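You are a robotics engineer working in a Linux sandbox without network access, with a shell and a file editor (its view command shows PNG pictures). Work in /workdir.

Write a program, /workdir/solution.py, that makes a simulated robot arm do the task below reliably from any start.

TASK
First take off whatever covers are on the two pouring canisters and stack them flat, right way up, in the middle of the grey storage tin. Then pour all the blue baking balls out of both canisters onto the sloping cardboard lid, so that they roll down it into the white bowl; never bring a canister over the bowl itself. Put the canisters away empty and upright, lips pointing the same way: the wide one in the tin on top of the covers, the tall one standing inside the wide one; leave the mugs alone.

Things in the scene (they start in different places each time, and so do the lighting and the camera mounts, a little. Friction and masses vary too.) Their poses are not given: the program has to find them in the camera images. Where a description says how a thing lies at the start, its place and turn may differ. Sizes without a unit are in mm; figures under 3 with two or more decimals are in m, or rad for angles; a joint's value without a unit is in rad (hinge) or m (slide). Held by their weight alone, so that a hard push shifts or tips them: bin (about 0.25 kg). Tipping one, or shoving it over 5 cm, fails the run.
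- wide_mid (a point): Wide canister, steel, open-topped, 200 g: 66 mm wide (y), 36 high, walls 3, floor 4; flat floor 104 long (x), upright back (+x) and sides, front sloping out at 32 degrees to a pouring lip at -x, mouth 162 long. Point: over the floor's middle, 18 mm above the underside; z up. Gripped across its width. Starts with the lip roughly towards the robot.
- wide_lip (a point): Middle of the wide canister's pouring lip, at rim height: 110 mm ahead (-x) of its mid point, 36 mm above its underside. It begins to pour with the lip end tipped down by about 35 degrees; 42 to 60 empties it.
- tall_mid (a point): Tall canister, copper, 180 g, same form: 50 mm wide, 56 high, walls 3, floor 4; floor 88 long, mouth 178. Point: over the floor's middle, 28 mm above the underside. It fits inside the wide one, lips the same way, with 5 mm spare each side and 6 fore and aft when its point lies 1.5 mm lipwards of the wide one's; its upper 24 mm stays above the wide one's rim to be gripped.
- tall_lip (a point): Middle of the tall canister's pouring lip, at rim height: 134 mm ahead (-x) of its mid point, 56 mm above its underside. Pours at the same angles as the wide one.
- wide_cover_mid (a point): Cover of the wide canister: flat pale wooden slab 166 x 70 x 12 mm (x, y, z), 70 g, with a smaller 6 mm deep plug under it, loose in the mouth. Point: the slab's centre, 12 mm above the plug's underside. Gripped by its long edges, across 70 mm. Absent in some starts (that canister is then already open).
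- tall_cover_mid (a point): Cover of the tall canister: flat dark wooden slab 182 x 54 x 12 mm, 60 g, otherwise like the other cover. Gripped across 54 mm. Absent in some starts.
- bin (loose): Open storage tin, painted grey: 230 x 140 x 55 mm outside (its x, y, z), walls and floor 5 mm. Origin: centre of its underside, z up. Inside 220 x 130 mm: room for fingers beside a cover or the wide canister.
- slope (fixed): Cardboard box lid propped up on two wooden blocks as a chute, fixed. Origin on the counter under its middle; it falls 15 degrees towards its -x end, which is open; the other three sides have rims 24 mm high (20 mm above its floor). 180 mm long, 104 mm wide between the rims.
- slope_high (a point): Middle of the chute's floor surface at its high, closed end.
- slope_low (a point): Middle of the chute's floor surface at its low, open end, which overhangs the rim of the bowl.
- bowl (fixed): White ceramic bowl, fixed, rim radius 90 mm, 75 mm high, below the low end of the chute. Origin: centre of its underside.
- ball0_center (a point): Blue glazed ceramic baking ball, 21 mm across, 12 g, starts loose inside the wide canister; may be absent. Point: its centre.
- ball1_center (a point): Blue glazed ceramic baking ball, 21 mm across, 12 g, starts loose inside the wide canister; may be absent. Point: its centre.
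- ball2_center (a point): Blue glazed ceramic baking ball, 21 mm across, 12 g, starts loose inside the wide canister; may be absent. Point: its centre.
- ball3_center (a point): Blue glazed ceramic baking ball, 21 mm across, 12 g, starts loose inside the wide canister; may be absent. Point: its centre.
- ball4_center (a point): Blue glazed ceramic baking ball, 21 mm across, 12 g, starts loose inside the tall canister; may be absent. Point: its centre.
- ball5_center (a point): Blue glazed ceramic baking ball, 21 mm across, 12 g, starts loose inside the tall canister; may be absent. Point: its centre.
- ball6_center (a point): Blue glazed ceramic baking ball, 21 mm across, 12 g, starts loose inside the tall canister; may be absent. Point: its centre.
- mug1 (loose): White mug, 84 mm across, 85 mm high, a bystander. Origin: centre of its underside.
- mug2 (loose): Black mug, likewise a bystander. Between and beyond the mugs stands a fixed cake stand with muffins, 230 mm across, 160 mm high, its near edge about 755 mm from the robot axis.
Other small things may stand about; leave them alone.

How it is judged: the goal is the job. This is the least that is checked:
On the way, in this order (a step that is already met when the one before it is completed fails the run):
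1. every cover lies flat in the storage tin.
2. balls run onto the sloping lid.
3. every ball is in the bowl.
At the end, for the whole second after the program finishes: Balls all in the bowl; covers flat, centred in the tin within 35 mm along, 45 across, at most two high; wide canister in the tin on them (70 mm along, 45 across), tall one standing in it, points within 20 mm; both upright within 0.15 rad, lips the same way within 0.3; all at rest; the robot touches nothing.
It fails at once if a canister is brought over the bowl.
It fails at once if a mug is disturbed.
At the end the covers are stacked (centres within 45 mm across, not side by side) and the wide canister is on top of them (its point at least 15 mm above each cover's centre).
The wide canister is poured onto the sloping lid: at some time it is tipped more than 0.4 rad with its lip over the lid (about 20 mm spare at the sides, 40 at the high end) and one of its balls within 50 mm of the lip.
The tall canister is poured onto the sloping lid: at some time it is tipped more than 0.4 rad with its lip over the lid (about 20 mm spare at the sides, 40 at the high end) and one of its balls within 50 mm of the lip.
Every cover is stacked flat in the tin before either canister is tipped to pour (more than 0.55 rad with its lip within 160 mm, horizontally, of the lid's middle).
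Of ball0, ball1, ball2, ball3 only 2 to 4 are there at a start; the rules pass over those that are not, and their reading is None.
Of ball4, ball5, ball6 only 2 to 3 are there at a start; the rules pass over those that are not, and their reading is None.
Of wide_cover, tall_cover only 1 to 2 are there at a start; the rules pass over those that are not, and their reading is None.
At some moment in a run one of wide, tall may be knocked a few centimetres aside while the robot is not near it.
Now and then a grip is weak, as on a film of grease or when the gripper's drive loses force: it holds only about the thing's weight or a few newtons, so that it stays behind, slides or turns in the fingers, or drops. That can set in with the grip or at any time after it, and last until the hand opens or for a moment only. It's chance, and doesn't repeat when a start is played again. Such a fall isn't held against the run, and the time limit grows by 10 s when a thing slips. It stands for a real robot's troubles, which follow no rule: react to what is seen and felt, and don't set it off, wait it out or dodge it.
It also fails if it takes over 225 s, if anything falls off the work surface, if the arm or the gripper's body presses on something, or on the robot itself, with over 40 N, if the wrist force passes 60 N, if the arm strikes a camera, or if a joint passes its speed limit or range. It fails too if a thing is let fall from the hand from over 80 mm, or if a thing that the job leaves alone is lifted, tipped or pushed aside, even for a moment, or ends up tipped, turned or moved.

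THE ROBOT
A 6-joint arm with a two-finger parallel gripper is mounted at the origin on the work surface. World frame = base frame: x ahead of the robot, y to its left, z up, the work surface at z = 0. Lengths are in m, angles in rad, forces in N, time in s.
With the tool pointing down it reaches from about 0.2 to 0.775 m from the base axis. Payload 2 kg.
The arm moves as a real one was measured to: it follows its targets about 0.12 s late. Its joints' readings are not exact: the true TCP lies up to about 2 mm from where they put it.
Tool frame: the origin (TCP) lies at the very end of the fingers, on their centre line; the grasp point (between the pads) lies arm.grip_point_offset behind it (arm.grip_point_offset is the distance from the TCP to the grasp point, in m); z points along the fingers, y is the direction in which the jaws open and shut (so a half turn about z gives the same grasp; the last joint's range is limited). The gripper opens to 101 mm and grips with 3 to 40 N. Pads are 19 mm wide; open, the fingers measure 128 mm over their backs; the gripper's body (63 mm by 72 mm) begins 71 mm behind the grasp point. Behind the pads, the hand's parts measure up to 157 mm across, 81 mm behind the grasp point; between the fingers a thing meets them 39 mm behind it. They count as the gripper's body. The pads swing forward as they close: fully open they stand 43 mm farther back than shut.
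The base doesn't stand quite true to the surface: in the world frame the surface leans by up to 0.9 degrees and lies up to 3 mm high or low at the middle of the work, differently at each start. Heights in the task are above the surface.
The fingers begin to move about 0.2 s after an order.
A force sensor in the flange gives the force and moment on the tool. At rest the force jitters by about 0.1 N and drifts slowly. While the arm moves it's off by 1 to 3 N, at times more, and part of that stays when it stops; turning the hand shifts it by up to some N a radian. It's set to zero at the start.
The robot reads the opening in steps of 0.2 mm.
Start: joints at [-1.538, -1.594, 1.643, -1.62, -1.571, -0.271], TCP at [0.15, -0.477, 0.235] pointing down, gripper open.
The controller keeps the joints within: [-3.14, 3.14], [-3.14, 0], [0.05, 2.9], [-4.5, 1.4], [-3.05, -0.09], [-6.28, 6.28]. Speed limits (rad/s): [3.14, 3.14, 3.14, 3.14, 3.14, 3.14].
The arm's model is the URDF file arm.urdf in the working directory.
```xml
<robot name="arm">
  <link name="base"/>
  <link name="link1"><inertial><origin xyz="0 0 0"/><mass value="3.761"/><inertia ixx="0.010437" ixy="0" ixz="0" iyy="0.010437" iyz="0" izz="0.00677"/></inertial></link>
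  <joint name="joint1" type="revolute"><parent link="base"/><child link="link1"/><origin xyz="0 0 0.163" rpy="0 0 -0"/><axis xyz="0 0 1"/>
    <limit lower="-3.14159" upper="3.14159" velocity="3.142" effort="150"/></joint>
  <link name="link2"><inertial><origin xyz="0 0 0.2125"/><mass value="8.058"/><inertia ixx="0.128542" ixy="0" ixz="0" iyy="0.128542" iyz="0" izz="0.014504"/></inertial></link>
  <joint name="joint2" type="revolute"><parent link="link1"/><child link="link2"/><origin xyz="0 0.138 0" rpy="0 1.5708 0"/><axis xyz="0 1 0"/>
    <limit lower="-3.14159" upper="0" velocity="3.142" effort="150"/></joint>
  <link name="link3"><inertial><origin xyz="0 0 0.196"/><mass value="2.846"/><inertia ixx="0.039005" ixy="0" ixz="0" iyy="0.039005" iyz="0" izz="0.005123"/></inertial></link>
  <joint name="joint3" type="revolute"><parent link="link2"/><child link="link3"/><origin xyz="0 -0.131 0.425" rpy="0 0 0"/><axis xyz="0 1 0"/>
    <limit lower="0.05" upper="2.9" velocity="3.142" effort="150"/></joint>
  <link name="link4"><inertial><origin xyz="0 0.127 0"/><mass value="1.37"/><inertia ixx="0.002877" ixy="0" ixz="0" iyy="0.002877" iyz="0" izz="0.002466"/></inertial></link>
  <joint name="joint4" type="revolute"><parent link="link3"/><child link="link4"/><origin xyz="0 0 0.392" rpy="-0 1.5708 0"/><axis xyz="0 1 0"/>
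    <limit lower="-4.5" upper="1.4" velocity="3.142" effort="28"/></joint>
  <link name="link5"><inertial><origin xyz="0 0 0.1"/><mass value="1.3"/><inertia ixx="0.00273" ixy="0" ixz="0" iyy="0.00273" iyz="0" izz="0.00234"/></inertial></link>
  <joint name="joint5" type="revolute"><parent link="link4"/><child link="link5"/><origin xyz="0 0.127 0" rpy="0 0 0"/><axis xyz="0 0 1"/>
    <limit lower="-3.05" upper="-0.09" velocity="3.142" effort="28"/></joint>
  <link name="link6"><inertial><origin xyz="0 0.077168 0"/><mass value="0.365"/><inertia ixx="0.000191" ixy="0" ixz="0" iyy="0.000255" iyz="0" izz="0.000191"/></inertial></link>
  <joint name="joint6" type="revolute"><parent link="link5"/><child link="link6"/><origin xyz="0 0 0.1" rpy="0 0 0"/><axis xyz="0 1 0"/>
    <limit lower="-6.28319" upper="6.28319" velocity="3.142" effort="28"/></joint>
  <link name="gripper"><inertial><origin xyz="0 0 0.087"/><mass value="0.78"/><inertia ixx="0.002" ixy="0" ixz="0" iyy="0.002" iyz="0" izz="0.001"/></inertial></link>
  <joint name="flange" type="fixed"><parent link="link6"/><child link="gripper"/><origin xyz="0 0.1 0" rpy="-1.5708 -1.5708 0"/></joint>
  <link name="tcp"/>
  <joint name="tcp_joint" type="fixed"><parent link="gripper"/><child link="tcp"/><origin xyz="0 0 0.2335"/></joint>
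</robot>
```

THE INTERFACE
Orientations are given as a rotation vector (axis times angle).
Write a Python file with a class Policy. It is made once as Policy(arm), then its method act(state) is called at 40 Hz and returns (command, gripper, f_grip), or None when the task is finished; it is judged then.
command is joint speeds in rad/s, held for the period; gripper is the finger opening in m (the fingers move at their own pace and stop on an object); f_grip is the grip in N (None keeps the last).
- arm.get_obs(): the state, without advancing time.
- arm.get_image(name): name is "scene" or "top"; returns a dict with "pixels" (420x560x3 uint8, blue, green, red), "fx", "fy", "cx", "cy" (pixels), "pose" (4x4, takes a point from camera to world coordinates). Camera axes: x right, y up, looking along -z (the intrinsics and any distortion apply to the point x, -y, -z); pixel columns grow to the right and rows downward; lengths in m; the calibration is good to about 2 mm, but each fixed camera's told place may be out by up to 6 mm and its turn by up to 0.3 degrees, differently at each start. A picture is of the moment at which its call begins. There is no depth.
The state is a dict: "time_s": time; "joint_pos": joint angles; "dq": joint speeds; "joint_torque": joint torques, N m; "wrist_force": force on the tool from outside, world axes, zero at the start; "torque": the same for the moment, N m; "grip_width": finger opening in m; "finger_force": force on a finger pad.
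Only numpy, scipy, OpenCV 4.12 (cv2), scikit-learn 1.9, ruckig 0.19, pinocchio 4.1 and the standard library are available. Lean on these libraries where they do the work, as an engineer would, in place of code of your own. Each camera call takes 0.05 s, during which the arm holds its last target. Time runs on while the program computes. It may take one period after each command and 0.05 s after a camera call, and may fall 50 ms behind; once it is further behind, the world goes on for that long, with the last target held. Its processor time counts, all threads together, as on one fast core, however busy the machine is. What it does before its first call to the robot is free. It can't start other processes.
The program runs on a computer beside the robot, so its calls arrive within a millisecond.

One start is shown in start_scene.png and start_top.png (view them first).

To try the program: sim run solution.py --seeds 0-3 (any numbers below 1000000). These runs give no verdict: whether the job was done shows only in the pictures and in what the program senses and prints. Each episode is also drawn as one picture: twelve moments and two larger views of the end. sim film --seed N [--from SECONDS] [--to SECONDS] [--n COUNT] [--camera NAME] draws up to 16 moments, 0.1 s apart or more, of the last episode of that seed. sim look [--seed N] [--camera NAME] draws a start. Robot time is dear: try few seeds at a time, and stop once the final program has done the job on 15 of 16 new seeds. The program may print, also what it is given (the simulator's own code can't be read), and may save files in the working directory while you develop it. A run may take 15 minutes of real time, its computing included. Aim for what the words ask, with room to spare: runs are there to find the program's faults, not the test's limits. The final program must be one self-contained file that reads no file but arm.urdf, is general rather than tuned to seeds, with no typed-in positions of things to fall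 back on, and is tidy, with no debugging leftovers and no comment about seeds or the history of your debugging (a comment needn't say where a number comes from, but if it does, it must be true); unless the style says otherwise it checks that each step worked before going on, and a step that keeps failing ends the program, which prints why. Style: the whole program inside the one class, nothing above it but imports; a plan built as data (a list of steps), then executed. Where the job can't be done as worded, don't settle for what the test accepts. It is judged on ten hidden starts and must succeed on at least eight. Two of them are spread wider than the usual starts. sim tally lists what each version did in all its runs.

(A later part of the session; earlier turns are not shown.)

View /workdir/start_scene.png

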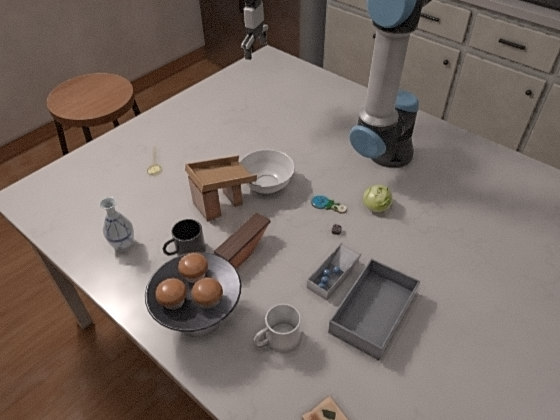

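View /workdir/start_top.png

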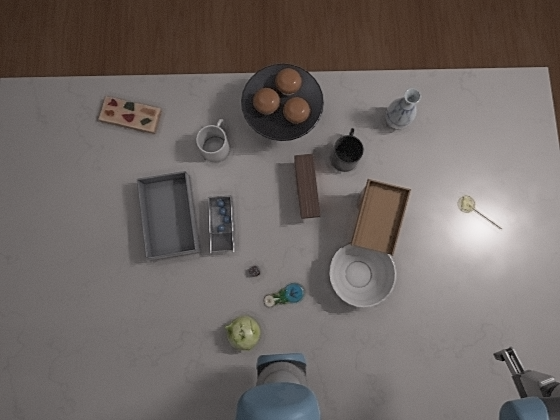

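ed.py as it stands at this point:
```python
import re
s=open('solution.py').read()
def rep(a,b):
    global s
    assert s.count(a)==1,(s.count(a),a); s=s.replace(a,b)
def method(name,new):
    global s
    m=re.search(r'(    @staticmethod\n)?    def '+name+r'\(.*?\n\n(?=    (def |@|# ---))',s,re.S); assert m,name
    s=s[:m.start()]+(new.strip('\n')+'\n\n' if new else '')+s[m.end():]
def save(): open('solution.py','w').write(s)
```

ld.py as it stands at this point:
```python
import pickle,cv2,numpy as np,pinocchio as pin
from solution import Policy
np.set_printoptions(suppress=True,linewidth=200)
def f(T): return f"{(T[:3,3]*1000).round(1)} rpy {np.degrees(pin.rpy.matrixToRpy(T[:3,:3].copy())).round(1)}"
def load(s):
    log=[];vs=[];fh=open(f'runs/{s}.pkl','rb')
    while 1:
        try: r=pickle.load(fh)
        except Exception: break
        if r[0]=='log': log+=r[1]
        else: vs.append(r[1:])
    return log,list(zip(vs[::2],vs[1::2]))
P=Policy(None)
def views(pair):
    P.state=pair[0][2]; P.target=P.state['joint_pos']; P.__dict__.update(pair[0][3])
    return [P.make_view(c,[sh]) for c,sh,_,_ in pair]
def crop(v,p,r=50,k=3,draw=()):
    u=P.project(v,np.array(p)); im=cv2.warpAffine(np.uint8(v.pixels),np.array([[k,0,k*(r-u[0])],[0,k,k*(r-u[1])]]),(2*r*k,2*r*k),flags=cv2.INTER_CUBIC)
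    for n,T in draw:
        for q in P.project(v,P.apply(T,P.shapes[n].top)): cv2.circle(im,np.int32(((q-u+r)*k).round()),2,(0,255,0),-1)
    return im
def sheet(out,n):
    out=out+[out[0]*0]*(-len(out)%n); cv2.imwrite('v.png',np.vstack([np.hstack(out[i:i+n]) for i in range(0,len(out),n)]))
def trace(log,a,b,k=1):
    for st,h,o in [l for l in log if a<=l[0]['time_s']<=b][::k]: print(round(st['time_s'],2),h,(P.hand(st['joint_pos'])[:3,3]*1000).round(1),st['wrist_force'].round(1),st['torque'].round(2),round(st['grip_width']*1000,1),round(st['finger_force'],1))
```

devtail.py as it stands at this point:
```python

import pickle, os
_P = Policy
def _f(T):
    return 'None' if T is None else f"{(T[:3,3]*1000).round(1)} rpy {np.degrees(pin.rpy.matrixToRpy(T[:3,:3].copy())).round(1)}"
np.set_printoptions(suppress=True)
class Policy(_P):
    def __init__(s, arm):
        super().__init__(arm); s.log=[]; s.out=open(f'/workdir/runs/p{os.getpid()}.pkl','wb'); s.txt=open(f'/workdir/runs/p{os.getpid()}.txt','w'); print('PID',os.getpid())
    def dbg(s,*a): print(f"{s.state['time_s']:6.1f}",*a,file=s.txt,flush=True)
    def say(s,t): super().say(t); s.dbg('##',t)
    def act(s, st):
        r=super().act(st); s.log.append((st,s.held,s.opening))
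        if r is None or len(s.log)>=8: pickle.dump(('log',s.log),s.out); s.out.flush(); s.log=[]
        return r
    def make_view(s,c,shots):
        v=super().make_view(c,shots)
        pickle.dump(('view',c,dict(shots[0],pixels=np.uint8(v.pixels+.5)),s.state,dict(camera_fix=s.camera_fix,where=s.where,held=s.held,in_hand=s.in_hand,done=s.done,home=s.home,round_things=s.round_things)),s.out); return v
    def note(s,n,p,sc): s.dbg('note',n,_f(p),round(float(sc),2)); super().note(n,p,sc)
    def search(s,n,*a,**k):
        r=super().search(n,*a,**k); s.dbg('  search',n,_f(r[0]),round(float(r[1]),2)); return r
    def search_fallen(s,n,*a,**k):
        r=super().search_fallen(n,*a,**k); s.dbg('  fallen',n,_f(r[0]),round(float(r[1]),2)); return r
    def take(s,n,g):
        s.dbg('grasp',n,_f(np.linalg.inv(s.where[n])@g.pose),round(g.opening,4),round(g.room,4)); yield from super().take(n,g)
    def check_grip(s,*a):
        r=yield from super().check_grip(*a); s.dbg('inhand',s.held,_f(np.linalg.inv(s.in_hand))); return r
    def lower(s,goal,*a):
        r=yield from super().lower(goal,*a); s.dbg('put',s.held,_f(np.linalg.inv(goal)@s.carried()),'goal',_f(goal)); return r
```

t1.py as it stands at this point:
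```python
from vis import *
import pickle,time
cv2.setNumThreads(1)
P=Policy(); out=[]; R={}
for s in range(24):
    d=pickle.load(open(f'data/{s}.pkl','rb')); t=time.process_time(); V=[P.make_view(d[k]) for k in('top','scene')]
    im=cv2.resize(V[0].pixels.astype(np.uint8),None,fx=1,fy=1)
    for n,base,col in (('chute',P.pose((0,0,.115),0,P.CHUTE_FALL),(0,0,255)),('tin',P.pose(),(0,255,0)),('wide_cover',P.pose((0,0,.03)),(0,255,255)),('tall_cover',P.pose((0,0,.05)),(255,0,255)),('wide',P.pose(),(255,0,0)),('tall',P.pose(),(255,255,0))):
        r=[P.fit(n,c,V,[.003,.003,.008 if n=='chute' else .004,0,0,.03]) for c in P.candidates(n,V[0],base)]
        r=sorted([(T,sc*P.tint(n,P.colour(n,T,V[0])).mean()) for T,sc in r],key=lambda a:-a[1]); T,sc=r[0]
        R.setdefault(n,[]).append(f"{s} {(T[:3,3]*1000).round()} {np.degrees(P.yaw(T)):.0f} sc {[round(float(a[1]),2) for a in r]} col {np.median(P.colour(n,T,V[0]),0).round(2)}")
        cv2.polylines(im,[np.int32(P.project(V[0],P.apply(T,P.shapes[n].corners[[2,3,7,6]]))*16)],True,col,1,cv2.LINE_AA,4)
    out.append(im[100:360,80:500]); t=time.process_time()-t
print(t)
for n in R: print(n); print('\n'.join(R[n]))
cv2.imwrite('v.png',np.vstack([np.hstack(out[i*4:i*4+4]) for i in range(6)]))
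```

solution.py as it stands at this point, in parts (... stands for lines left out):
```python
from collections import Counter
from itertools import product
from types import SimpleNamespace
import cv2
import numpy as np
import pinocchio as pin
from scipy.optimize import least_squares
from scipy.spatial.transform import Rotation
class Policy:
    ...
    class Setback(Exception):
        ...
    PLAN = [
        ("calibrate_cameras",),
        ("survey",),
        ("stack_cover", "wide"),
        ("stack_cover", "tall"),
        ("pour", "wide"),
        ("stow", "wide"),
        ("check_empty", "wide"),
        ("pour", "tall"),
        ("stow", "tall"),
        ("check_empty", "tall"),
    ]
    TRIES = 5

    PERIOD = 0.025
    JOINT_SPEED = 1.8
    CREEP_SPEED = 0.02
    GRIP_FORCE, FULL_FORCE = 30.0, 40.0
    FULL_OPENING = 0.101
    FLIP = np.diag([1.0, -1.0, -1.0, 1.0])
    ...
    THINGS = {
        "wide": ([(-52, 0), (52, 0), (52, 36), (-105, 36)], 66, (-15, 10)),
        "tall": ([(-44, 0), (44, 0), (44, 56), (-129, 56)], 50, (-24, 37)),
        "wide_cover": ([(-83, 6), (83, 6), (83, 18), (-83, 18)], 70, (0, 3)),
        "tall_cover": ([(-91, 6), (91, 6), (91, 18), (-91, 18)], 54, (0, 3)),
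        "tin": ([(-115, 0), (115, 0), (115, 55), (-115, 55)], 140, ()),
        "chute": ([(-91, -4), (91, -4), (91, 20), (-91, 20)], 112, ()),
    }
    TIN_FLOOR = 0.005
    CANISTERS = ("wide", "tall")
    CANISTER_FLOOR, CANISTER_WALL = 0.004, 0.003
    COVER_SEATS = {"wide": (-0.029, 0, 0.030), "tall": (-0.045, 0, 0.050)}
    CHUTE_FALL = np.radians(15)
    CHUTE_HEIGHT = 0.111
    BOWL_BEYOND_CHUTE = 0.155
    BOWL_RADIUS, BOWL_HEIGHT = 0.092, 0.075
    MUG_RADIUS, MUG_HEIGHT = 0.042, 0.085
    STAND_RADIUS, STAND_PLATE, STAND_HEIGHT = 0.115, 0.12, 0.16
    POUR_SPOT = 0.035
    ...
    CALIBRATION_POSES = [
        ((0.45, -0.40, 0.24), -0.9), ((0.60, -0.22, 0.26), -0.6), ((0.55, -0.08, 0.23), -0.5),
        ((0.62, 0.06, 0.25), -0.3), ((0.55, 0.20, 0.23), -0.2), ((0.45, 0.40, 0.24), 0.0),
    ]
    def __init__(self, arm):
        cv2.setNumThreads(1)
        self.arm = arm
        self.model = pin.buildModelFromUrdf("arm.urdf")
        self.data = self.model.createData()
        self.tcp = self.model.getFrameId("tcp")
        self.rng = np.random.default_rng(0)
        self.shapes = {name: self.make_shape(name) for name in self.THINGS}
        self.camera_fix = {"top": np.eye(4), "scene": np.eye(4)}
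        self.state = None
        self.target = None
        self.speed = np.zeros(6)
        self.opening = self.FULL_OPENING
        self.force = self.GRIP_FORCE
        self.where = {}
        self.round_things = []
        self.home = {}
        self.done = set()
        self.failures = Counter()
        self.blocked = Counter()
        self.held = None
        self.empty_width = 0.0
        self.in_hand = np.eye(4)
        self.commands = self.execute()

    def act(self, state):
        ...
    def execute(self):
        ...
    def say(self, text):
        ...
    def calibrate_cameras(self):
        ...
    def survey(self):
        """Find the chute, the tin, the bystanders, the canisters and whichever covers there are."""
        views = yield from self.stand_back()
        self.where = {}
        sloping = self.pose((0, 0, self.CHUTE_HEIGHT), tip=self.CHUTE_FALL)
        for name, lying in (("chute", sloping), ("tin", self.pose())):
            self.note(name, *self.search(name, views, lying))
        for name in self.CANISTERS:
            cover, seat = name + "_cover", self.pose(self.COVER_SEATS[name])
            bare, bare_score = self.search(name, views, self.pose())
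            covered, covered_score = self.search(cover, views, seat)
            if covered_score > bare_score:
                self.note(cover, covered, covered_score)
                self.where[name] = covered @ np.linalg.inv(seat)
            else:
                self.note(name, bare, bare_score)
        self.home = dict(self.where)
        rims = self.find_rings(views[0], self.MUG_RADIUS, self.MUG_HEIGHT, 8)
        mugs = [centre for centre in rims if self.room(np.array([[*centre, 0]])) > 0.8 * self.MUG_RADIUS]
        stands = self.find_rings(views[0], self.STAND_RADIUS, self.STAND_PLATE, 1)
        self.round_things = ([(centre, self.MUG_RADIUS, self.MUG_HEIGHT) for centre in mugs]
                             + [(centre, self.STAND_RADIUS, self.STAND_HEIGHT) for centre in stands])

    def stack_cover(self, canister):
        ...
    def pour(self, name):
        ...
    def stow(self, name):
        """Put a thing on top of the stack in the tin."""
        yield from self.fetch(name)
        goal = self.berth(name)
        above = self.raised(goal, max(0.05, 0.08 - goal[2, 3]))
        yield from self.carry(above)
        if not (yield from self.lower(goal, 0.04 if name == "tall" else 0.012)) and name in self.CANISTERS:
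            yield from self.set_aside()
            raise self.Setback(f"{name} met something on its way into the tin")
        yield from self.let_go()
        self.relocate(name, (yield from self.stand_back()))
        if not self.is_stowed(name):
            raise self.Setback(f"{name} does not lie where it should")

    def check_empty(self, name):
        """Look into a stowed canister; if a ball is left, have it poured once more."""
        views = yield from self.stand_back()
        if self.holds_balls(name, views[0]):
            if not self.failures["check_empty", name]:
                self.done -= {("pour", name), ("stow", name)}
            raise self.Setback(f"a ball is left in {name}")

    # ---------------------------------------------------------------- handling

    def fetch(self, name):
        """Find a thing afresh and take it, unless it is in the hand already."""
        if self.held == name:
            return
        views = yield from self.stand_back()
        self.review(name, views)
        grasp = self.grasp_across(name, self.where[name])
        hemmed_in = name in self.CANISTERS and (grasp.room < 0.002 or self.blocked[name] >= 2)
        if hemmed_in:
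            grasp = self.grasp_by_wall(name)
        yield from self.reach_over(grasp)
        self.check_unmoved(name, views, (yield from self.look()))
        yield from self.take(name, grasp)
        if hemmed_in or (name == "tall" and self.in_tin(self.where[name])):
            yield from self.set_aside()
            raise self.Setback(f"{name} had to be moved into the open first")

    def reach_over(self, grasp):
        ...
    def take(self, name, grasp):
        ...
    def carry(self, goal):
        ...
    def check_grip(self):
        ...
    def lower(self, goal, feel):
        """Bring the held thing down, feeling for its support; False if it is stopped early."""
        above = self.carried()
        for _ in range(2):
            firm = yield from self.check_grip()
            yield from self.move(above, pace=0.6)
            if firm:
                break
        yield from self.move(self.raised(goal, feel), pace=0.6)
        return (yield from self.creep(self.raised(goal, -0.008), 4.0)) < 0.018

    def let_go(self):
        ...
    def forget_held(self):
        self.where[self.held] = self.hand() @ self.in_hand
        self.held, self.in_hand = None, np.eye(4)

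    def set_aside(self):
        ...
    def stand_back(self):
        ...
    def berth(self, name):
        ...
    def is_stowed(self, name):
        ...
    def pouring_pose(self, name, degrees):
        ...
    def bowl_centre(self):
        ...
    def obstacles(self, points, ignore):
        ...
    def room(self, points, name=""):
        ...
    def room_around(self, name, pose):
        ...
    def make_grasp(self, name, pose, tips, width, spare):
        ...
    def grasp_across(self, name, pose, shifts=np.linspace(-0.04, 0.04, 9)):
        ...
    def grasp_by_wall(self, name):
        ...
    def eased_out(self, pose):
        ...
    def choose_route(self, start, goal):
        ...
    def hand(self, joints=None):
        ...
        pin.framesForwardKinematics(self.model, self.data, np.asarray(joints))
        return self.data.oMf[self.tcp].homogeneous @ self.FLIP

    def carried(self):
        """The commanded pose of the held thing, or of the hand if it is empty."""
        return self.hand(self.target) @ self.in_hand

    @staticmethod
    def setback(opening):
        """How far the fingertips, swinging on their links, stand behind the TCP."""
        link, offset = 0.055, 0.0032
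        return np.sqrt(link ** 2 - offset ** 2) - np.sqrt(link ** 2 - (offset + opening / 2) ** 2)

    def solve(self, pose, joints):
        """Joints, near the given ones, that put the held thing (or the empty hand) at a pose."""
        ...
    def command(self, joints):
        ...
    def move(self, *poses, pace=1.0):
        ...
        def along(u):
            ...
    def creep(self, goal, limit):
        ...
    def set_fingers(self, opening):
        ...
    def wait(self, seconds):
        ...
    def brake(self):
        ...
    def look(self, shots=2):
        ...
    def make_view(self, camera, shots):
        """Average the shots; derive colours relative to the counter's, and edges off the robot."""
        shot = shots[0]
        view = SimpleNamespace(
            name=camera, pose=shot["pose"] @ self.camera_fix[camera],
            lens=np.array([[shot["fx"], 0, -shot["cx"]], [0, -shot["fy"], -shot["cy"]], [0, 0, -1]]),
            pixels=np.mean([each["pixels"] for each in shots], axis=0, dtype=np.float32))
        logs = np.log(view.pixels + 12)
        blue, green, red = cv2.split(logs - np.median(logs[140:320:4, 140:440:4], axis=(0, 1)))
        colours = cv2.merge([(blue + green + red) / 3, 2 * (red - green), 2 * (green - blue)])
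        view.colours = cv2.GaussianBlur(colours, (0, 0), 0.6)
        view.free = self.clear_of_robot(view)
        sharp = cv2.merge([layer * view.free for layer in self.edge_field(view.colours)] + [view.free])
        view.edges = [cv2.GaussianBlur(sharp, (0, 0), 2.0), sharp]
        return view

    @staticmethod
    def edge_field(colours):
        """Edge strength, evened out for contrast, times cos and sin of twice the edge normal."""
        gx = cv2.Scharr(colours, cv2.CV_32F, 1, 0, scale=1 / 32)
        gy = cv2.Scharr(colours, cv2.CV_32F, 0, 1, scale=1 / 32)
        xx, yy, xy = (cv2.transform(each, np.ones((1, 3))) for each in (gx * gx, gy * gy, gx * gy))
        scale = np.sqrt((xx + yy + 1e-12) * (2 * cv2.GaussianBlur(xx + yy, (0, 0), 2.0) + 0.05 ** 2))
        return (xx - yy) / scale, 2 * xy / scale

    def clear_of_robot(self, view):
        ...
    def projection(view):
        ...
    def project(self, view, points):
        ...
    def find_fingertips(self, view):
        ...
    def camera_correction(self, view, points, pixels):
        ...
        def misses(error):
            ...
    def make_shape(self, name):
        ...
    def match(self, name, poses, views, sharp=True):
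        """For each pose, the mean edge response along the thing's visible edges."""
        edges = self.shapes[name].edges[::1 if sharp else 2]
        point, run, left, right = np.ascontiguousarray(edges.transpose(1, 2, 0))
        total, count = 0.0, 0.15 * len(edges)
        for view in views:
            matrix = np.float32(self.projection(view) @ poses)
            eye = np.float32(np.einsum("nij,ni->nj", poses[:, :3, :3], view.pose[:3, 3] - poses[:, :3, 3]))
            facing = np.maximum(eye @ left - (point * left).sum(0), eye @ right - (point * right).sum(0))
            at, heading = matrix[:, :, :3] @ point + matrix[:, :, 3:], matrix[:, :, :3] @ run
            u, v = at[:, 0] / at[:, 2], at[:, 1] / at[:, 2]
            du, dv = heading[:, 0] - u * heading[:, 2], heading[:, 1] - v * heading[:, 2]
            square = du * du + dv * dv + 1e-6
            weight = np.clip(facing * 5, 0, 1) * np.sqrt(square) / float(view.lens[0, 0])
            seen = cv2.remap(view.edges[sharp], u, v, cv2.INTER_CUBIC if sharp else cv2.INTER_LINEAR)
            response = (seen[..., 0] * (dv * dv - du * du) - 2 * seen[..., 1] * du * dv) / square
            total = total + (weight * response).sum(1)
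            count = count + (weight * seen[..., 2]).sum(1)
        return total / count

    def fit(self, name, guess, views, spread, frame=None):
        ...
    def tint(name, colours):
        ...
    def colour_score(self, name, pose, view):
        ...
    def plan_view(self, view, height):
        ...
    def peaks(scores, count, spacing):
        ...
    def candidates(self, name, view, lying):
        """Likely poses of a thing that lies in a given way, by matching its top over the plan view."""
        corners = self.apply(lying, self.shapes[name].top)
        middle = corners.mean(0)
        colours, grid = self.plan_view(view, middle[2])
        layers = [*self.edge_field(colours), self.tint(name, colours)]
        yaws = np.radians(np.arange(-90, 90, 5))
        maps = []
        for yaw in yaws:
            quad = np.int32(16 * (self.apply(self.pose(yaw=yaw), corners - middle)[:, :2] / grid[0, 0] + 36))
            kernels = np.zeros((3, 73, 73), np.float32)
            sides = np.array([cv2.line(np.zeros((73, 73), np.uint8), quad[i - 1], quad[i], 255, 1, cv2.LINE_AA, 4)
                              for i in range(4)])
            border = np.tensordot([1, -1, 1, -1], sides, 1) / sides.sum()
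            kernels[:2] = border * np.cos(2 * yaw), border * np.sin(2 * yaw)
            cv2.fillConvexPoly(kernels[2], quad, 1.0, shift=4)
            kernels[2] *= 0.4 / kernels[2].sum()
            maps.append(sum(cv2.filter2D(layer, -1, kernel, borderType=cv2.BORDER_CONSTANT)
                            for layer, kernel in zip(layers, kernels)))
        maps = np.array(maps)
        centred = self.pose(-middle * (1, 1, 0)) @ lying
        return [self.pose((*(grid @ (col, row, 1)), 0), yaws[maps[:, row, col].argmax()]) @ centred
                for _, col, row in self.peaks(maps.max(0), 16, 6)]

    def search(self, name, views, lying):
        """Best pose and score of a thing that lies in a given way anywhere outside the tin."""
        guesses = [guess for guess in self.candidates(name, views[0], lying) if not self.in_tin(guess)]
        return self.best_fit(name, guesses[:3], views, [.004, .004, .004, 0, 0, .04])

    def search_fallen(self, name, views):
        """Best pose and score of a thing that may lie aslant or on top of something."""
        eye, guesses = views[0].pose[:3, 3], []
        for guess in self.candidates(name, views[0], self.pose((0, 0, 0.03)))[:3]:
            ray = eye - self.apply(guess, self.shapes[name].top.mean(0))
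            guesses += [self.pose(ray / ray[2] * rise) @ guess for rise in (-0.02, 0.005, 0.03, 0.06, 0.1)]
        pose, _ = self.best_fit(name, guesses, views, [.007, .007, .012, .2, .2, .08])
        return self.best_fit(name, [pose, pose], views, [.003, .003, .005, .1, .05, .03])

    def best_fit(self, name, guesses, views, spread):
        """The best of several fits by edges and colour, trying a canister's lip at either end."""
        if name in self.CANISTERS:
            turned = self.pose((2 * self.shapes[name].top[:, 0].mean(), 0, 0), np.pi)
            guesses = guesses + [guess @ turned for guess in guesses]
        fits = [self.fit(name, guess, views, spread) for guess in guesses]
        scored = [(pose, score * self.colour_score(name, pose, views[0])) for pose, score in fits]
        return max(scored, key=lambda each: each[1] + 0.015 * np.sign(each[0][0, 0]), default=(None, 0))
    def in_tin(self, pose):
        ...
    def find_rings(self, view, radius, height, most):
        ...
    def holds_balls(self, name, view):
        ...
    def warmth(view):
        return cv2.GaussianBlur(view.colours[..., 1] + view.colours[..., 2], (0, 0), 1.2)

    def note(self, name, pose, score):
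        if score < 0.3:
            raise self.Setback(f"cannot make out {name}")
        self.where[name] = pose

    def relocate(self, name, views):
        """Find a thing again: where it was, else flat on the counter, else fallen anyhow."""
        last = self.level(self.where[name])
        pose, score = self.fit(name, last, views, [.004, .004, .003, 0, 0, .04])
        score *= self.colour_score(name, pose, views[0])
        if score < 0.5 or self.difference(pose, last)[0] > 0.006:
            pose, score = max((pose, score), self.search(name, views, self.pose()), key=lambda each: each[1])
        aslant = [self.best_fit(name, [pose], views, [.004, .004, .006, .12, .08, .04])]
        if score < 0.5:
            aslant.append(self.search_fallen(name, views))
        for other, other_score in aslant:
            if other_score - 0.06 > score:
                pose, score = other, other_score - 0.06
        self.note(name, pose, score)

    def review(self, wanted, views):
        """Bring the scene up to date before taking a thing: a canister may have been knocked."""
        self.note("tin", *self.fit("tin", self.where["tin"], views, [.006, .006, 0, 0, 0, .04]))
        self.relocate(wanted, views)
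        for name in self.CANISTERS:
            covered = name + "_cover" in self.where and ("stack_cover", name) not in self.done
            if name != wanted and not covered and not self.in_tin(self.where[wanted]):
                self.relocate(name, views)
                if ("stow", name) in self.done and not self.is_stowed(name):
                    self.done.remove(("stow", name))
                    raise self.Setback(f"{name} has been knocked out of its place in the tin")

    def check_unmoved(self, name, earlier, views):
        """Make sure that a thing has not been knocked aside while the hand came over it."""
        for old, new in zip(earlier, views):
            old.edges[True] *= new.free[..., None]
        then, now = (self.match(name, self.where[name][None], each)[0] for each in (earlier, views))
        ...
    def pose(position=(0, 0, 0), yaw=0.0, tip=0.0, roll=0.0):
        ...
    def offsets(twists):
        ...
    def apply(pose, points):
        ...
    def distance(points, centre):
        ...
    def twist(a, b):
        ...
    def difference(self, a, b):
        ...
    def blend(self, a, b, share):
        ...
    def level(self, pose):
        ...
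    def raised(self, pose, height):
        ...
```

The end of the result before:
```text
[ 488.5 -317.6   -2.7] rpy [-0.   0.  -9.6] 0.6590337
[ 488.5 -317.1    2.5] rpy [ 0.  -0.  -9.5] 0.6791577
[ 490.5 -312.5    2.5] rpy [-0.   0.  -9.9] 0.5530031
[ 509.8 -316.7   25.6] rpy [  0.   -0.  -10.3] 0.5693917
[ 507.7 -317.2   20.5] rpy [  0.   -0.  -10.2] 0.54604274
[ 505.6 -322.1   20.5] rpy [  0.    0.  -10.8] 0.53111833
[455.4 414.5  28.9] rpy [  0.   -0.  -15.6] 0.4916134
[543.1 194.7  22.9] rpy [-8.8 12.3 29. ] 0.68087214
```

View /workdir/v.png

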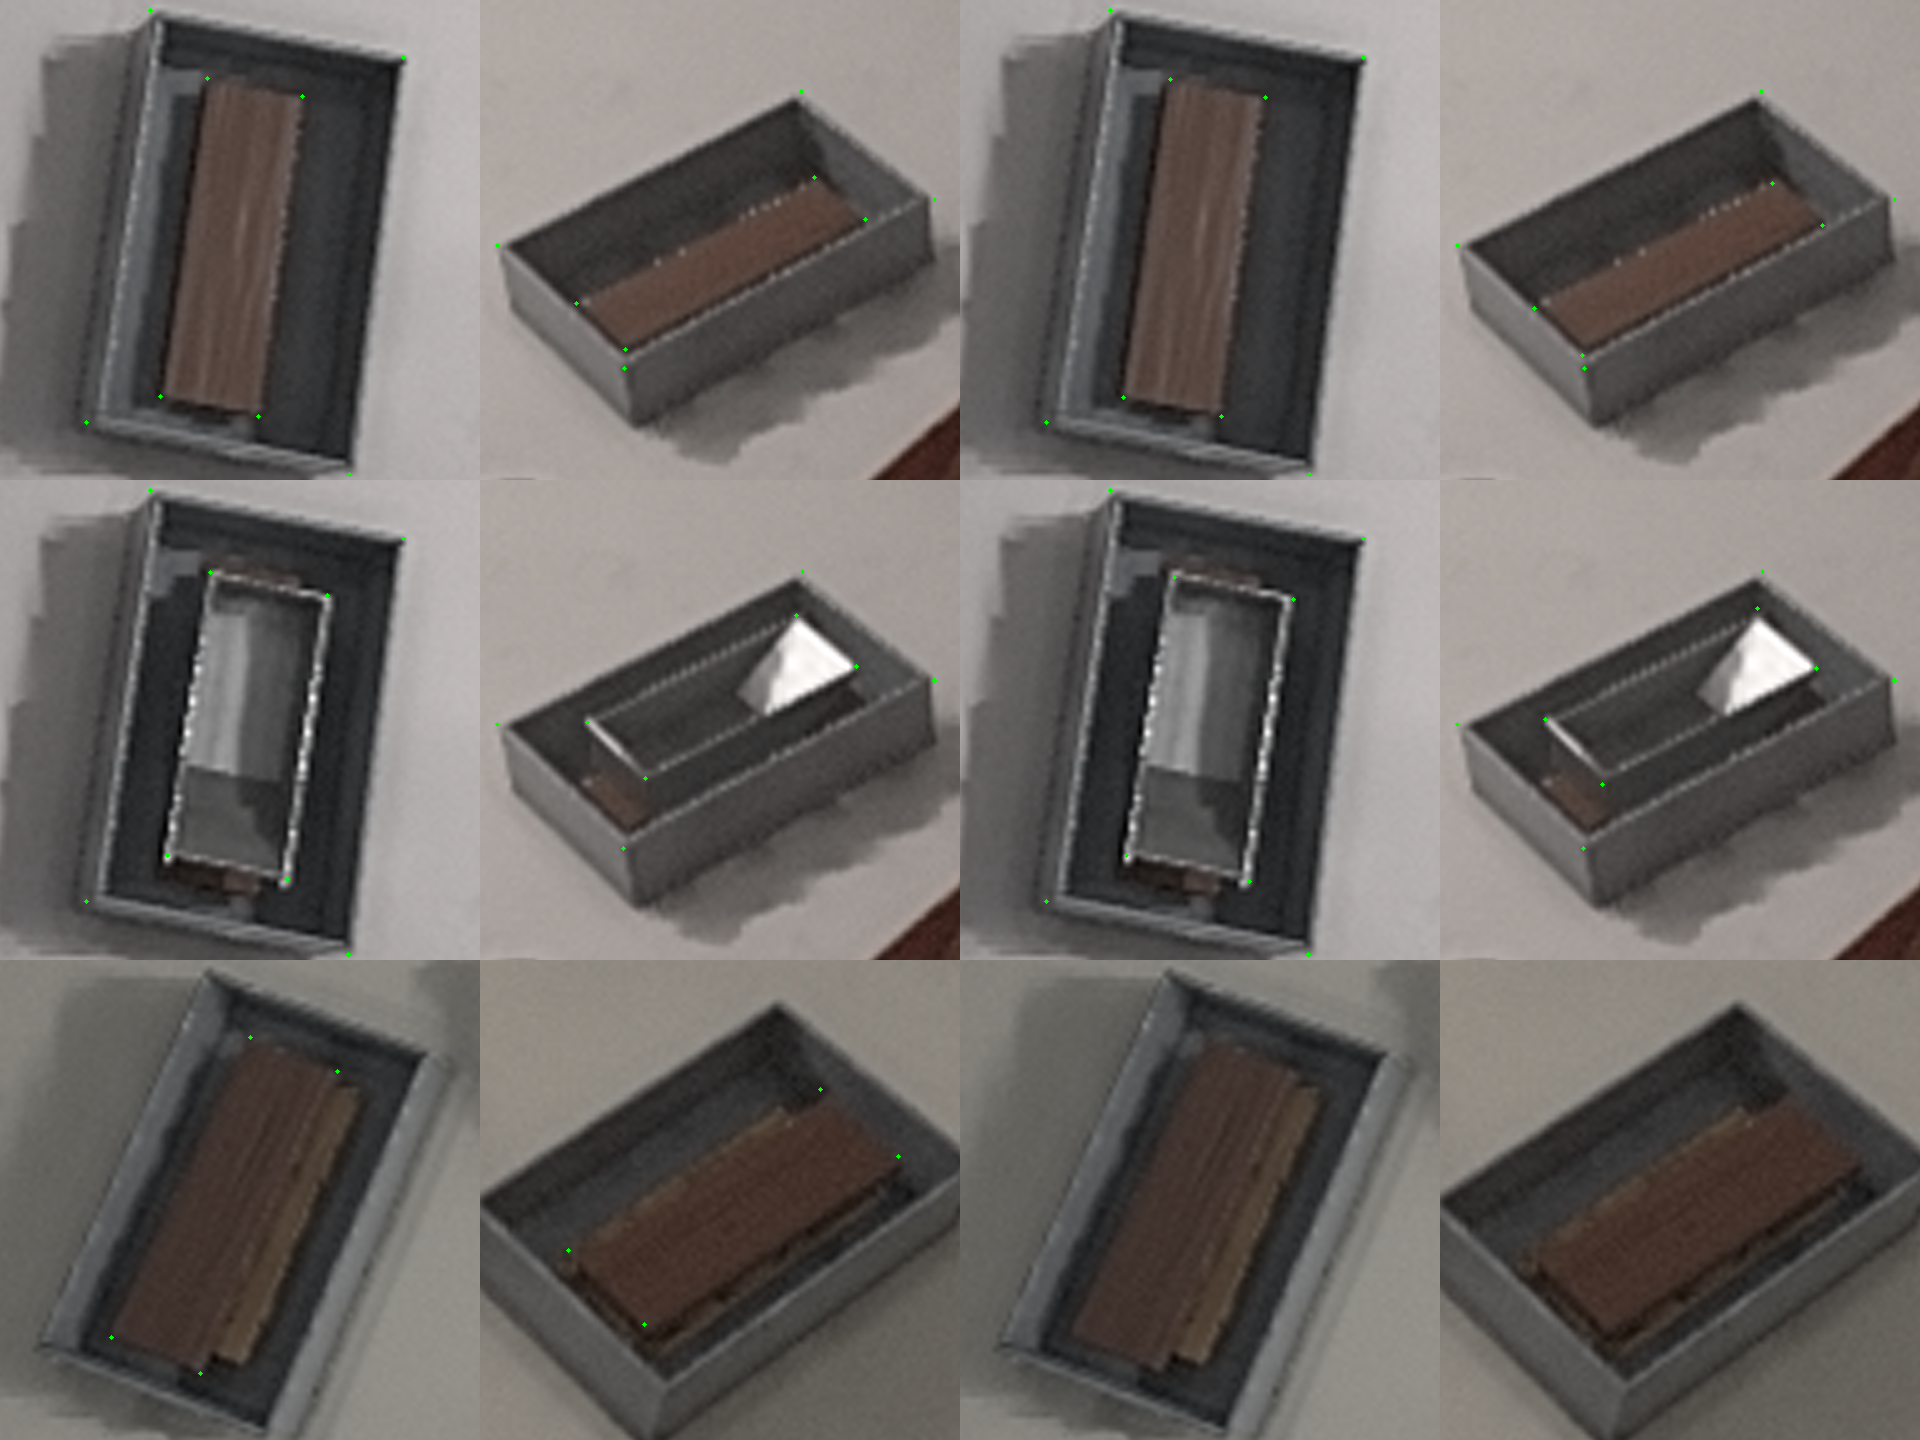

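```bash
cd /workdir; cat > e3.py <<'E'
from ed import *
rep('''        ("check_empty", "tall"),
''','''        ("check_empty", "tall"),
        ("gather_strays",),
''')
rep('''        "tin": ([''','''        "ball": ([(-10.5, 0), (10.5, 0), (10.5, 21), (-10.5, 21)], 21, (0, 4)),
        "tin": ([''')
rep("        self.home = {}\n","        self.scores = {}\n        self.home = {}\n        self.first_views = None\n")
rep("        self.home = dict(self.where)\n","        self.home, self.first_views = dict(self.where), views\n")
rep("    # ---------------------------------------------------------------- handling",'''    def gather_strays(self):
        """Put any ball that was spilled on the counter onto the chute."""
        while strays := self.find_strays((yield from self.stand_back())):
            poses = [self.pose(strays[0], yaw) for yaw in (0, -0.5, 0.5, -1, 1, 1.5)]
            tips = (0, 0, self.shapes["ball"].grip[1])
            grasps = [self.make_grasp("ball", pose, tips, self.shapes["ball"].width, 0.02) for pose in poses]
            grasp, self.where["ball"] = max(zip(grasps, poses), key=lambda each: each[0].merit)
            if grasp.room < 0:
                raise self.Setback("a spilled ball lies where the hand cannot go")
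            yield from self.reach_over(grasp)
            yield from self.take("ball", grasp)
            yield from self.carry(self.level(self.where["chute"] @ self.pose((0, 0, 0.012))))
            yield from self.let_go()

    # ---------------------------------------------------------------- handling''')
rep('''            if firm:
                break
        yield from self.move(self.raised(goal, feel), pace=0.6)
''','''            if firm:
                yield from self.move(self.raised(goal, feel), pace=0.5)
                break
            feel = 0.045
''')
rep("        self.where[self.held] = self.hand() @ self.in_hand\n","        self.where[self.held] = self.hand() @ self.in_hand\n        self.scores.pop(self.held, None)\n")
rep("""        self.relocate(name, (yield from self.stand_back()))
        if not""","""        self.scores[name] = self.LEAST_SCORE + 0.15
        self.relocate(name, (yield from self.stand_back()))
        if not""")
rep("    TRIES = 5\n","    TRIES = 5\n    LEAST_SCORE = 0.3\n")
rep("""        if score < 0.3:
            raise self.Setback(f"cannot make out {name}")
        self.where[name] = pose
""","""        if score < self.LEAST_SCORE:
            raise self.Setback(f"cannot make out {name}")
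        self.where[name], self.scores[name] = pose, score
""")
rep("""        sharp = cv2.merge([layer * view.free for layer in self.edge_field(view.colours)] + [view.free])
""","""        view.mouth = np.zeros_like(view.free)
        if "tin" in self.where:
            rim = self.shapes["tin"].top
            mouth = self.apply(self.where["tin"], rim - np.sign(rim) * (0.01, 0.01, 0))
            cv2.fillConvexPoly(view.mouth, np.int32(16 * self.project(view, mouth)), 1.0, shift=4)
        sharp = cv2.merge([layer * view.free for layer in self.edge_field(view.colours)] + [view.free])
""")
rep('''"""Edge strength, evened''','''"""Strength of edges and thin lines, evened''')
rep("times cos and sin of twice the edge normal","times cos and sin of twice their normal")
rep("""        scale = np.sqrt((xx""","""        hxx, hyy, hxy = (cv2.Sobel(colours[..., 0], cv2.CV_32F, *order, scale=Policy.K / 4)
                         for order in ((2, 0), (0, 2), (1, 1)))
        xx, yy, xy = xx + hxx * hxx + hxy * hxy, yy + hyy * hyy + hxy * hxy, xy + hxy * (hxx + hyy)
        scale = np.sqrt((xx""")
rep("""        point, run, left""","""        in_tin = name != "tin" and self.in_tin(poses[0])
        if in_tin and name in self.CANISTERS and name != self.held:  # its lower part is hidden
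            edges = edges[edges[:, 0, 2] > 0.55 * self.shapes[name].height]
        point, run, left""")
rep("""            seen = cv2.remap(view.edges""","""            if in_tin:
                heights = poses[:, 2, :3] @ point + poses[:, 2, 3:] - self.where["tin"][2, 3]
                weight *= np.maximum(heights > 0.9 * self.shapes["tin"].height,
                                     cv2.remap(view.mouth, u, v, cv2.INTER_LINEAR))
            seen = cv2.remap(view.edges""")
method("search",'''
    def search(self, name, views, lying):
        """Best pose and score of a thing that lies in a given way outside the tin."""
        guesses = [guess for guess in self.candidates(name, views[0], lying) if not self.in_tin(guess)]
        return self.best_fit(name, guesses[:3], views, [.004, .004, .004, 0, 0, .04])
''')
rep("""        maps = np.array(maps)
""","""        maps = np.array(maps)
        if name in self.where:  # neither a knock nor a fall takes a thing far
            cells = np.stack([*np.indices(maps.shape[1:])[::-1], np.ones(maps.shape[1:])], axis=-1)
            maps *= self.distance(cells @ grid.T, self.where[name][:2, 3]) < 0.2
""")
method("relocate",'''
    def relocate(self, name, views):
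        """Find a thing again: where it was, else flat on the counter, else fallen anyhow."""
        last = self.level(self.where[name])
        pose, score = self.fit(name, last, views, [.004, .004, .002, 0, 0, .04])
        score *= self.colour_score(name, pose, views[0])
        shift, turn = self.difference(pose, self.where[name])
        if score > 0.85 * self.scores.get(name, 1) and shift < 0.007:
            # What the hand has set in the tin is known better by feel than by sight.
            by_feel = self.in_tin(last) and shift < 0.005 and turn < 0.03
            return self.note(name, last if by_feel else pose, score)
        found = [(pose, score), self.search(name, views, self.pose())]
        fallen, fallen_score = self.search_fallen(name, views)
        found += [(fallen, fallen_score - 0.1),
                  self.best_fit(name, [self.level(fallen)], views, [.004, .004, .004, 0, 0, .04])]
        found = [each for each in found if each[1] > self.LEAST_SCORE and not self.mistaken(name, *each, views)]
        self.note(name, *max(found, key=lambda each: each[1], default=(None, 0)))

    def mistaken(self, name, pose, score, views):
        """Whether what was taken for a cover is better explained as its open canister."""
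        if name in self.CANISTERS or self.in_tin(pose) or not 0.008 < pose[2, 3] < 0.06:
            return False
        canister = name.removesuffix("_cover")
        below = self.level(pose) @ np.linalg.inv(self.pose(self.COVER_SEATS[canister]))
        below[2, 3] = self.home[canister][2, 3]
        return self.best_fit(canister, [below], views, [.004, .004, .001, 0, 0, .04])[1] > score
''')
rep(" or not 0.008 < pose[2, 3] < 0.06:"," or pose[2, 3] > 0.06:")
method("search_fallen",'''
    def search_fallen(self, name, views):
        """Poses and scores of a thing that may lie on top of something, level or (less likely) aslant."""
        for guess in self.candidates(name, views[0], self.pose((0, 0, 0.03)))[:3]:
            ray = views[0].pose[:3, 3] - self.apply(guess, self.shapes[name].top.mean(0))
            guesses = [self.pose(ray / ray[2] * rise) @ guess for rise in (-0.02, 0.005, 0.03, 0.06, 0.1)]
            pose, _ = self.best_fit(name, guesses, views, [.007, .007, .012, .2, .2, .08])
            pose, score = self.best_fit(name, [pose], views, [.003, .003, .005, .1, .05, .03])
            yield pose, score - 0.12
            pose, score = self.best_fit(name, [self.level(pose)], views, [.004, .004, .004, 0, 0, .04])
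            yield pose, score - 0.04
''')
rep("""        found = [(pose, score), self.search(name, views, self.pose())]
        fallen, fallen_score = self.search_fallen(name, views)
        found += [(fallen, fallen_score - 0.1),
                  self.best_fit(name, [self.level(fallen)], views, [.004, .004, .004, 0, 0, .04])]
""","""        found = [(pose, score), self.search(name, views, self.pose()), *self.search_fallen(name, views)]
""")
rep("""        grasp = self.grasp_across(name, self.where[name])
""","""        if self.where[name][2, 2] < 0.7:
            raise self.Setback(f"{name} has fallen over")
        grasp = self.grasp_across(name, self.where[name])
""")
save()
s=open('devtail.py').read(); a=s.index("    def search_fallen"); b=s.index("    def take"); open('devtail.py','w').write((s[:a]+s[b:]).replace("done=s.done","done=s.done,scores=s.scores"))
E
python3 e3.py; cat > t5.py <<'E'
from ld import *
import time
L={s:load(s) for s in range(8)}
for K in (0,.5,.8,1.1):
    Policy.K=K; E={}
    for s,(log,vs) in L.items():
        for a,b in zip(vs[7:],vs[8:]):
            n=a[0][3]['held']
            if n and not b[0][3]['held'] and s not in(4,5):
                V=views(b); T=P.where[n]
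                if P.in_tin(T):
                    r=P.fit(n,P.level(T),V,[.004,.004,.002,0,0,.04]); E.setdefault(n,[]).append([*(np.linalg.inv(T)@r[0])[:3,3]*1000,r[1]*P.colour_score(n,r[0],V[0])])
        views(vs[7]); W=dict(P.where)
        for n in P.CANISTERS:
            if n+'_cover' in W:
                i=next((i for i,p in enumerate(vs) if p[0][3]['held']==n+'_cover')); V=views(vs[i+1]); r=P.fit(n,W[n],V,[.004,.004,.002,0,0,.04])
                if r[1]>.35: E.setdefault(n+'_table',[]).append([*(np.linalg.inv(W[n])@r[0])[:3,3]*1000,r[1]])
    for n,e in E.items(): e=np.array(e); print(K,n,len(e),'mean',e.mean(0).round(2),'sd',e.std(0).round(2),'min',e[:,3].min().round(2))
E
OMP_NUM_THREADS=1 python3 t5.py
```

```text
0 wide_cover 5 mean [-0.27 -0.34  0.14  0.83] sd [0.57 0.66 0.32 0.03] min 0.79
0 tall_cover 4 mean [-0.05 -1.04 -0.92  0.65] sd [0.69 1.34 1.49 0.07] min 0.54
0 wide 10 mean [-0.8   1.97 -1.55  0.66] sd [2.41 2.82 2.53 0.04] min 0.54
0 tall 5 mean [ 1.38  2.4  -1.04  0.64] sd [1.58 1.29 1.37 0.05] min 0.55
0 wide_table 6 mean [-0.09  2.34 -0.05  0.65] sd [1.64 0.36 1.27 0.05] min 0.58
0 tall_table 4 mean [0.06 0.92 0.26 0.71] sd [0.45 0.63 0.4  0.03] min 0.66
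0.5 wide_cover 5 mean [-0.15 -0.35  0.31  0.8 ] sd [0.61 0.54 0.57 0.02] min 0.77
0.5 tall_cover 4 mean [-0.04 -0.72 -0.18  0.62] sd [0.44 1.09 0.63 0.07] min 0.52
0.5 wide 10 mean [-0.06  2.04 -0.57  0.69] sd [1.74 1.45 2.09 0.05] min 0.56
0.5 tall 5 mean [ 0.02  2.11 -1.32  0.62] sd [1.59 1.16 1.32 0.05] min 0.53
0.5 wide_table 6 mean [0.11 2.16 0.05 0.61] sd [1.2  0.43 1.49 0.04] min 0.55
0.5 tall_table 4 mean [-0.09  0.42 -0.24  0.7 ] sd [0.28 0.74 0.61 0.03] min 0.65
0.8 wide_cover 5 mean [ 0.26 -0.33  0.56  0.76] sd [0.68 0.4  0.85 0.03] min 0.72
0.8 tall_cover 4 mean [ 0.68 -0.14 -0.58  0.59] sd [0.73 1.   0.65 0.07] min 0.5
0.8 wide 10 mean [-0.03  1.38 -0.54  0.71] sd [1.43 1.46 1.59 0.05] min 0.58
0.8 tall 5 mean [-0.62  1.27 -1.2   0.6 ] sd [1.29 1.19 1.65 0.05] min 0.52
0.8 wide_table 6 mean [0.18 1.7  0.4  0.58] sd [0.83 0.79 1.48 0.03] min 0.53
0.8 tall_table 4 mean [-0.2   0.16 -0.15  0.68] sd [0.25 0.74 0.58 0.03] min 0.64
1.1 wide_cover 5 mean [ 1.27 -0.19  0.7   0.74] sd [0.68 0.9  1.51 0.03] min 0.7
1.1 tall_cover 4 mean [ 0.94  0.1  -1.26  0.57] sd [0.85 0.96 0.88 0.07] min 0.49
1.1 wide 10 mean [-0.09  1.18 -0.77  0.71] sd [1.26 1.41 1.38 0.05] min 0.58
1.1 tall 5 mean [-0.96 -0.05 -1.8   0.6 ] sd [1.2  1.18 0.83 0.06] min 0.51
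1.1 wide_table 6 mean [-0.09  1.37  1.03  0.57] sd [0.29 1.22 1.65 0.02] min 0.53
1.1 tall_table 4 mean [-0.57 -0.5  -0.24  0.66] sd [0.23 0.24 0.47 0.03] min 0.62
```

```bash
cd /workdir; cat > e4.py <<'E'
from ed import *
rep("Policy.K / 4","0.2")
rep("""    @staticmethod
    def warmth""",'''    def find_strays(self, views):
        """Places on the counter where a ball-sized blue spot has appeared since the survey."""
        counter = np.mean([self.home[name][2, 3] for name in self.CANISTERS])
        radius, strays = self.shapes["ball"].width / 2, []
        for view, first in zip(views, self.first_views):
            warmth = self.warmth(view)
            free = cv2.erode(view.free * first.free, np.ones((21, 21)))
            spots = (cv2.morphologyEx(warmth, cv2.MORPH_BLACKHAT, np.ones((15, 15))) * free
                     * (warmth < -0.3) * (self.warmth(first) - warmth > 0.25))
            for score, col, row in self.peaks(spots, 14, 7):
                point, at_rim = (self.on_level(view, (col, row), counter + z) for z in (radius, self.BOWL_HEIGHT))
                if (score > 0.25 and 0.2 < self.distance(point, 0) < 0.9
                        and self.distance(at_rim, self.bowl_centre()) > self.BOWL_RADIUS
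                        and not view.mouth[row, col]):
                    strays.append(point - (0, 0, radius))
        return strays

    def on_level(self, view, pixel, height):
        """The point at a given height that shows at a pixel."""
        ray = np.linalg.solve(self.projection(view)[:, :3], (*pixel, 1))
        return view.pose[:3, 3] + ray * (height - view.pose[2, 3]) / ray[2]

    @staticmethod
    def warmth''')
save()
E
python3 e4.py; cat > t6.py <<'E'
from ld import *
import time
for s in range(8):
    log,vs=load(s); views(vs[7]); H=dict(P.where); F=views(vs[6]); r=[]
    for p in vs[7:]:
        V=views(p); P.first_views=F; P.home=H
        if P.hand()[0,3]<.25: r.append(np.round(P.find_strays(V),3).tolist())
    print(s,[len(a) for a in r],r[-1])
for s,t,n in((4,36,'tall_cover'),(5,22.5,'wide_cover'),(5,61,'wide'),(6,36.5,'wide'),(7,35.5,'wide'),(7,59.7,'wide'),(0,42.5,'wide')):
    log,vs=load(s); V=views(min(vs,key=lambda p:abs(p[0][2]['time_s']-t))); P.scores={}; t0=time.process_time(); P.relocate(n,V); print(s,n,f(P.where[n]),P.scores[n],time.process_time()-t0)
for s in range(24):
    Q=Policy(None); Q.state=dict(joint_pos=np.array([-1.538,-1.594,1.643,-1.62,-1.571,-.271]),grip_width=.1)
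    d=pickle.load(open(f'data/{s}.pkl','rb')); V=[Q.make_view(k,d[k][:2]) for k in d]
    def sb():
        return V
        yield
    Q.stand_back=sb; o=Q.search; R=[]
    def se(*a): r=o(*a); R.append(round(float(r[1]),2)); return r
    Q.search=se
    try: list(Q.survey())
    except Exception as e: print(e)
    print(s,R,[n for n in Q.where if 'cover' in n],[((Q.where[n][:2,3]*1000).round().tolist(),round(float(Q.where[n][0,0]),1)) for n in Q.CANISTERS if n in Q.where],len(Q.round_things),[bool(Q.holds_balls(n,V[0])) for n in Q.CANISTERS if n in Q.where])
E
OMP_NUM_THREADS=1 python3 t6.py
```

```text
0 [0, 4, 4, 4, 4, 4, 0, 0, 0] []
1 [0, 8, 8, 10, 10, 2, 2, 0] []
2 [0, 4, 4, 4, 4, 0, 0, 0, 0, 0] []
3 [0, 8, 8, 0, 0, 0] []
4 [0, 8, 8, 8] [[0.688, -0.139, 0.001], [0.664, -0.144, 0.001], [0.631, -0.149, 0.001], [0.709, -0.141, 0.001], [0.65, -0.16, 0.001], [0.659, -0.149, 0.001], [0.682, -0.141, 0.001], [0.628, -0.156, 0.001]]
5 [0, 8, 8, 7, 10, 10, 3, 3, 3, 3] [[0.668, -0.181, -0.002], [0.705, -0.162, -0.002], [0.693, -0.172, -0.002]]
6 [0, 3, 3, 3, 0, 0, 0, 0, 0] []
7 [0, 7, 9, 6, 2, 2, 2, 2, 2, 2, 2, 2, 2] [[0.73, 0.349, 0.001], [0.727, 0.347, 0.001]]
4 tall_cover [455.4 416.   28.1] rpy [ -0.    0.  -15.9] 0.43322596 1.4440865229999993
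5 wide_cover [ 462.6 -323.9   -1.1] rpy [ 0.  -0.  -6.4] 0.70332986 1.5568425730000008
5 wide [642.2 457.7   5.8] rpy [  0.   0. -68.] 0.3904077 1.9300587280000006
6 wide [695.2 -92.6  -0.1] rpy [  0.   -0.  -65.3] 0.5831014 1.6825246930000013
7 wide [623.8 110.    4.3] rpy [-0.  -0.  -0.8] 0.6634524 1.555457876000002
7 wide [ 508.9 -319.2   20.7] rpy [ -0.   -0.  -10.5] 0.72872293 1.4220636909999982
0 wide [531.7 104.3   2.3] rpy [-0.  -0.  11.1] 0.61026347 2.1121023229999984
0 [0.53, 0.5, 0.4, 0.57, 0.48, 0.63] ['wide_cover', 'tall_cover'] [([608.0, 93.0], 1.0), ([600.0, -56.0], 1.0)] 7 [False, False]
1 [0.54, 0.52, 0.33, 0.57, 0.48, 0.57] ['wide_cover', 'tall_cover'] [([635.0, -154.0], 1.0), ([632.0, 65.0], 1.0)] 8 [False, False]
2 [0.51, 0.56, 0.28, 0.49, 0.52, 0.57] ['wide_cover', 'tall_cover'] [([554.0, -211.0], 1.0), ([587.0, 40.0], 1.0)] 6 [False, False]
3 [0.59, 0.66, 0.41, 0.66, 0.64, 0.39] ['wide_cover'] [([583.0, 49.0], 1.0), ([607.0, -190.0], 0.9)] 7 [False, True]
4 [0.56, 0.62, 0.31, 0.66, 0.64, 0.79] ['wide_cover', 'tall_cover'] [([657.0, -138.0], 0.9), ([574.0, 213.0], 0.9)] 7 [False, False]
5 [0.56, 0.6, 0.29, 0.65, 0.58, 0.67] ['wide_cover', 'tall_cover'] [([631.0, 93.0], 1.0), ([678.0, -114.0], 1.0)] 7 [False, False]
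6 [0.63, 0.67, 0.19, 0.65, 0.67, 0.42] ['wide_cover'] [([677.0, -0.0], 1.0), ([526.0, 227.0], 0.8)] 8 [False, True]
7 [0.6, 0.63, 0.48, 0.43, 0.57, 0.7] ['tall_cover'] [([663.0, 124.0], 0.9), ([584.0, -69.0], 1.0)] 7 [True, False]
8 [0.62, 0.62, 0.23, 0.6, 0.52, 0.65] ['wide_cover', 'tall_cover'] [([673.0, 119.0], 1.0), ([576.0, -53.0], 1.0)] 7 [False, False]
9 [0.56, 0.57, 0.59, 0.41, 0.61, 0.7] ['tall_cover'] [([578.0, -49.0], 1.0), ([546.0, 128.0], 1.0)] 7 [True, False]
10 [0.58, 0.61, 0.29, 0.66, 0.56, 0.65] ['wide_cover', 'tall_cover'] [([552.0, -63.0], 0.9), ([630.0, 30.0], 0.9)] 7 [False, False]
11 [0.54, 0.57, 0.29, 0.59, 0.61, 0.42] ['wide_cover'] [([624.0, -5.0], 1.0), ([560.0, 160.0], 1.0)] 7 [False, True]
12 [0.6, 0.63, 0.27, 0.71, 0.57, 0.67] ['wide_cover', 'tall_cover'] [([607.0, 42.0], 1.0), ([680.0, -109.0], 1.0)] 7 [False, False]
13 [0.56, 0.67, 0.56, 0.41, 0.6, 0.67] ['tall_cover'] [([580.0, 106.0], 1.0), ([664.0, -13.0], 1.0)] 7 [True, False]
14 [0.54, 0.7, 0.27, 0.63, 0.58, 0.72] ['wide_cover', 'tall_cover'] [([553.0, 90.0], 1.0), ([579.0, -111.0], 0.9)] 7 [False, False]
15 [0.54, 0.59, 0.18, 0.66, 0.55, 0.37] ['wide_cover'] [([592.0, 3.0], 1.0), ([674.0, 98.0], 1.0)] 7 [False, True]
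16 [0.55, 0.54, 0.42, 0.36, 0.46, 0.56] ['tall_cover'] [([544.0, 223.0], 1.0), ([570.0, -199.0], 1.0)] 7 [True, False]
17 [0.49, 0.52, 0.3, 0.5, 0.56, 0.37] ['wide_cover'] [([582.0, -24.0], 1.0), ([566.0, -160.0], 0.9)] 7 [False, True]
18 [0.58, 0.63, 0.4, 0.66, 0.56, 0.71] ['wide_cover', 'tall_cover'] [([551.0, 39.0], 1.0), ([684.0, 154.0], 1.0)] 6 [False, False]
19 [0.55, 0.63, 0.56, 0.48, 0.55, 0.69] ['tall_cover'] [([651.0, -123.0], 1.0), ([643.0, 27.0], 1.0)] 7 [True, False]
20 [0.63, 0.68, 0.7, 0.4, 0.56, 0.71] ['tall_cover'] [([533.0, 38.0], 1.0), ([629.0, -174.0], 1.0)] 7 [True, False]
21 [0.6, 0.59, 0.31, 0.67, 0.51, 0.68] ['wide_cover', 'tall_cover'] [([641.0, 149.0], 1.0), ([624.0, -26.0], 1.0)] 7 [False, False]
22 [0.53, 0.55, 0.53, 0.45, 0.53, 0.61] ['tall_cover'] [([605.0, -34.0], 1.0), ([523.0, 161.0], 1.0)] 8 [True, False]
23 [0.57, 0.52, 0.3, 0.56, 0.55, 0.69] ['wide_cover', 'tall_cover'] [([581.0, -45.0], 1.0), ([620.0, 112.0], 0.8)] 7 [False, False]
```

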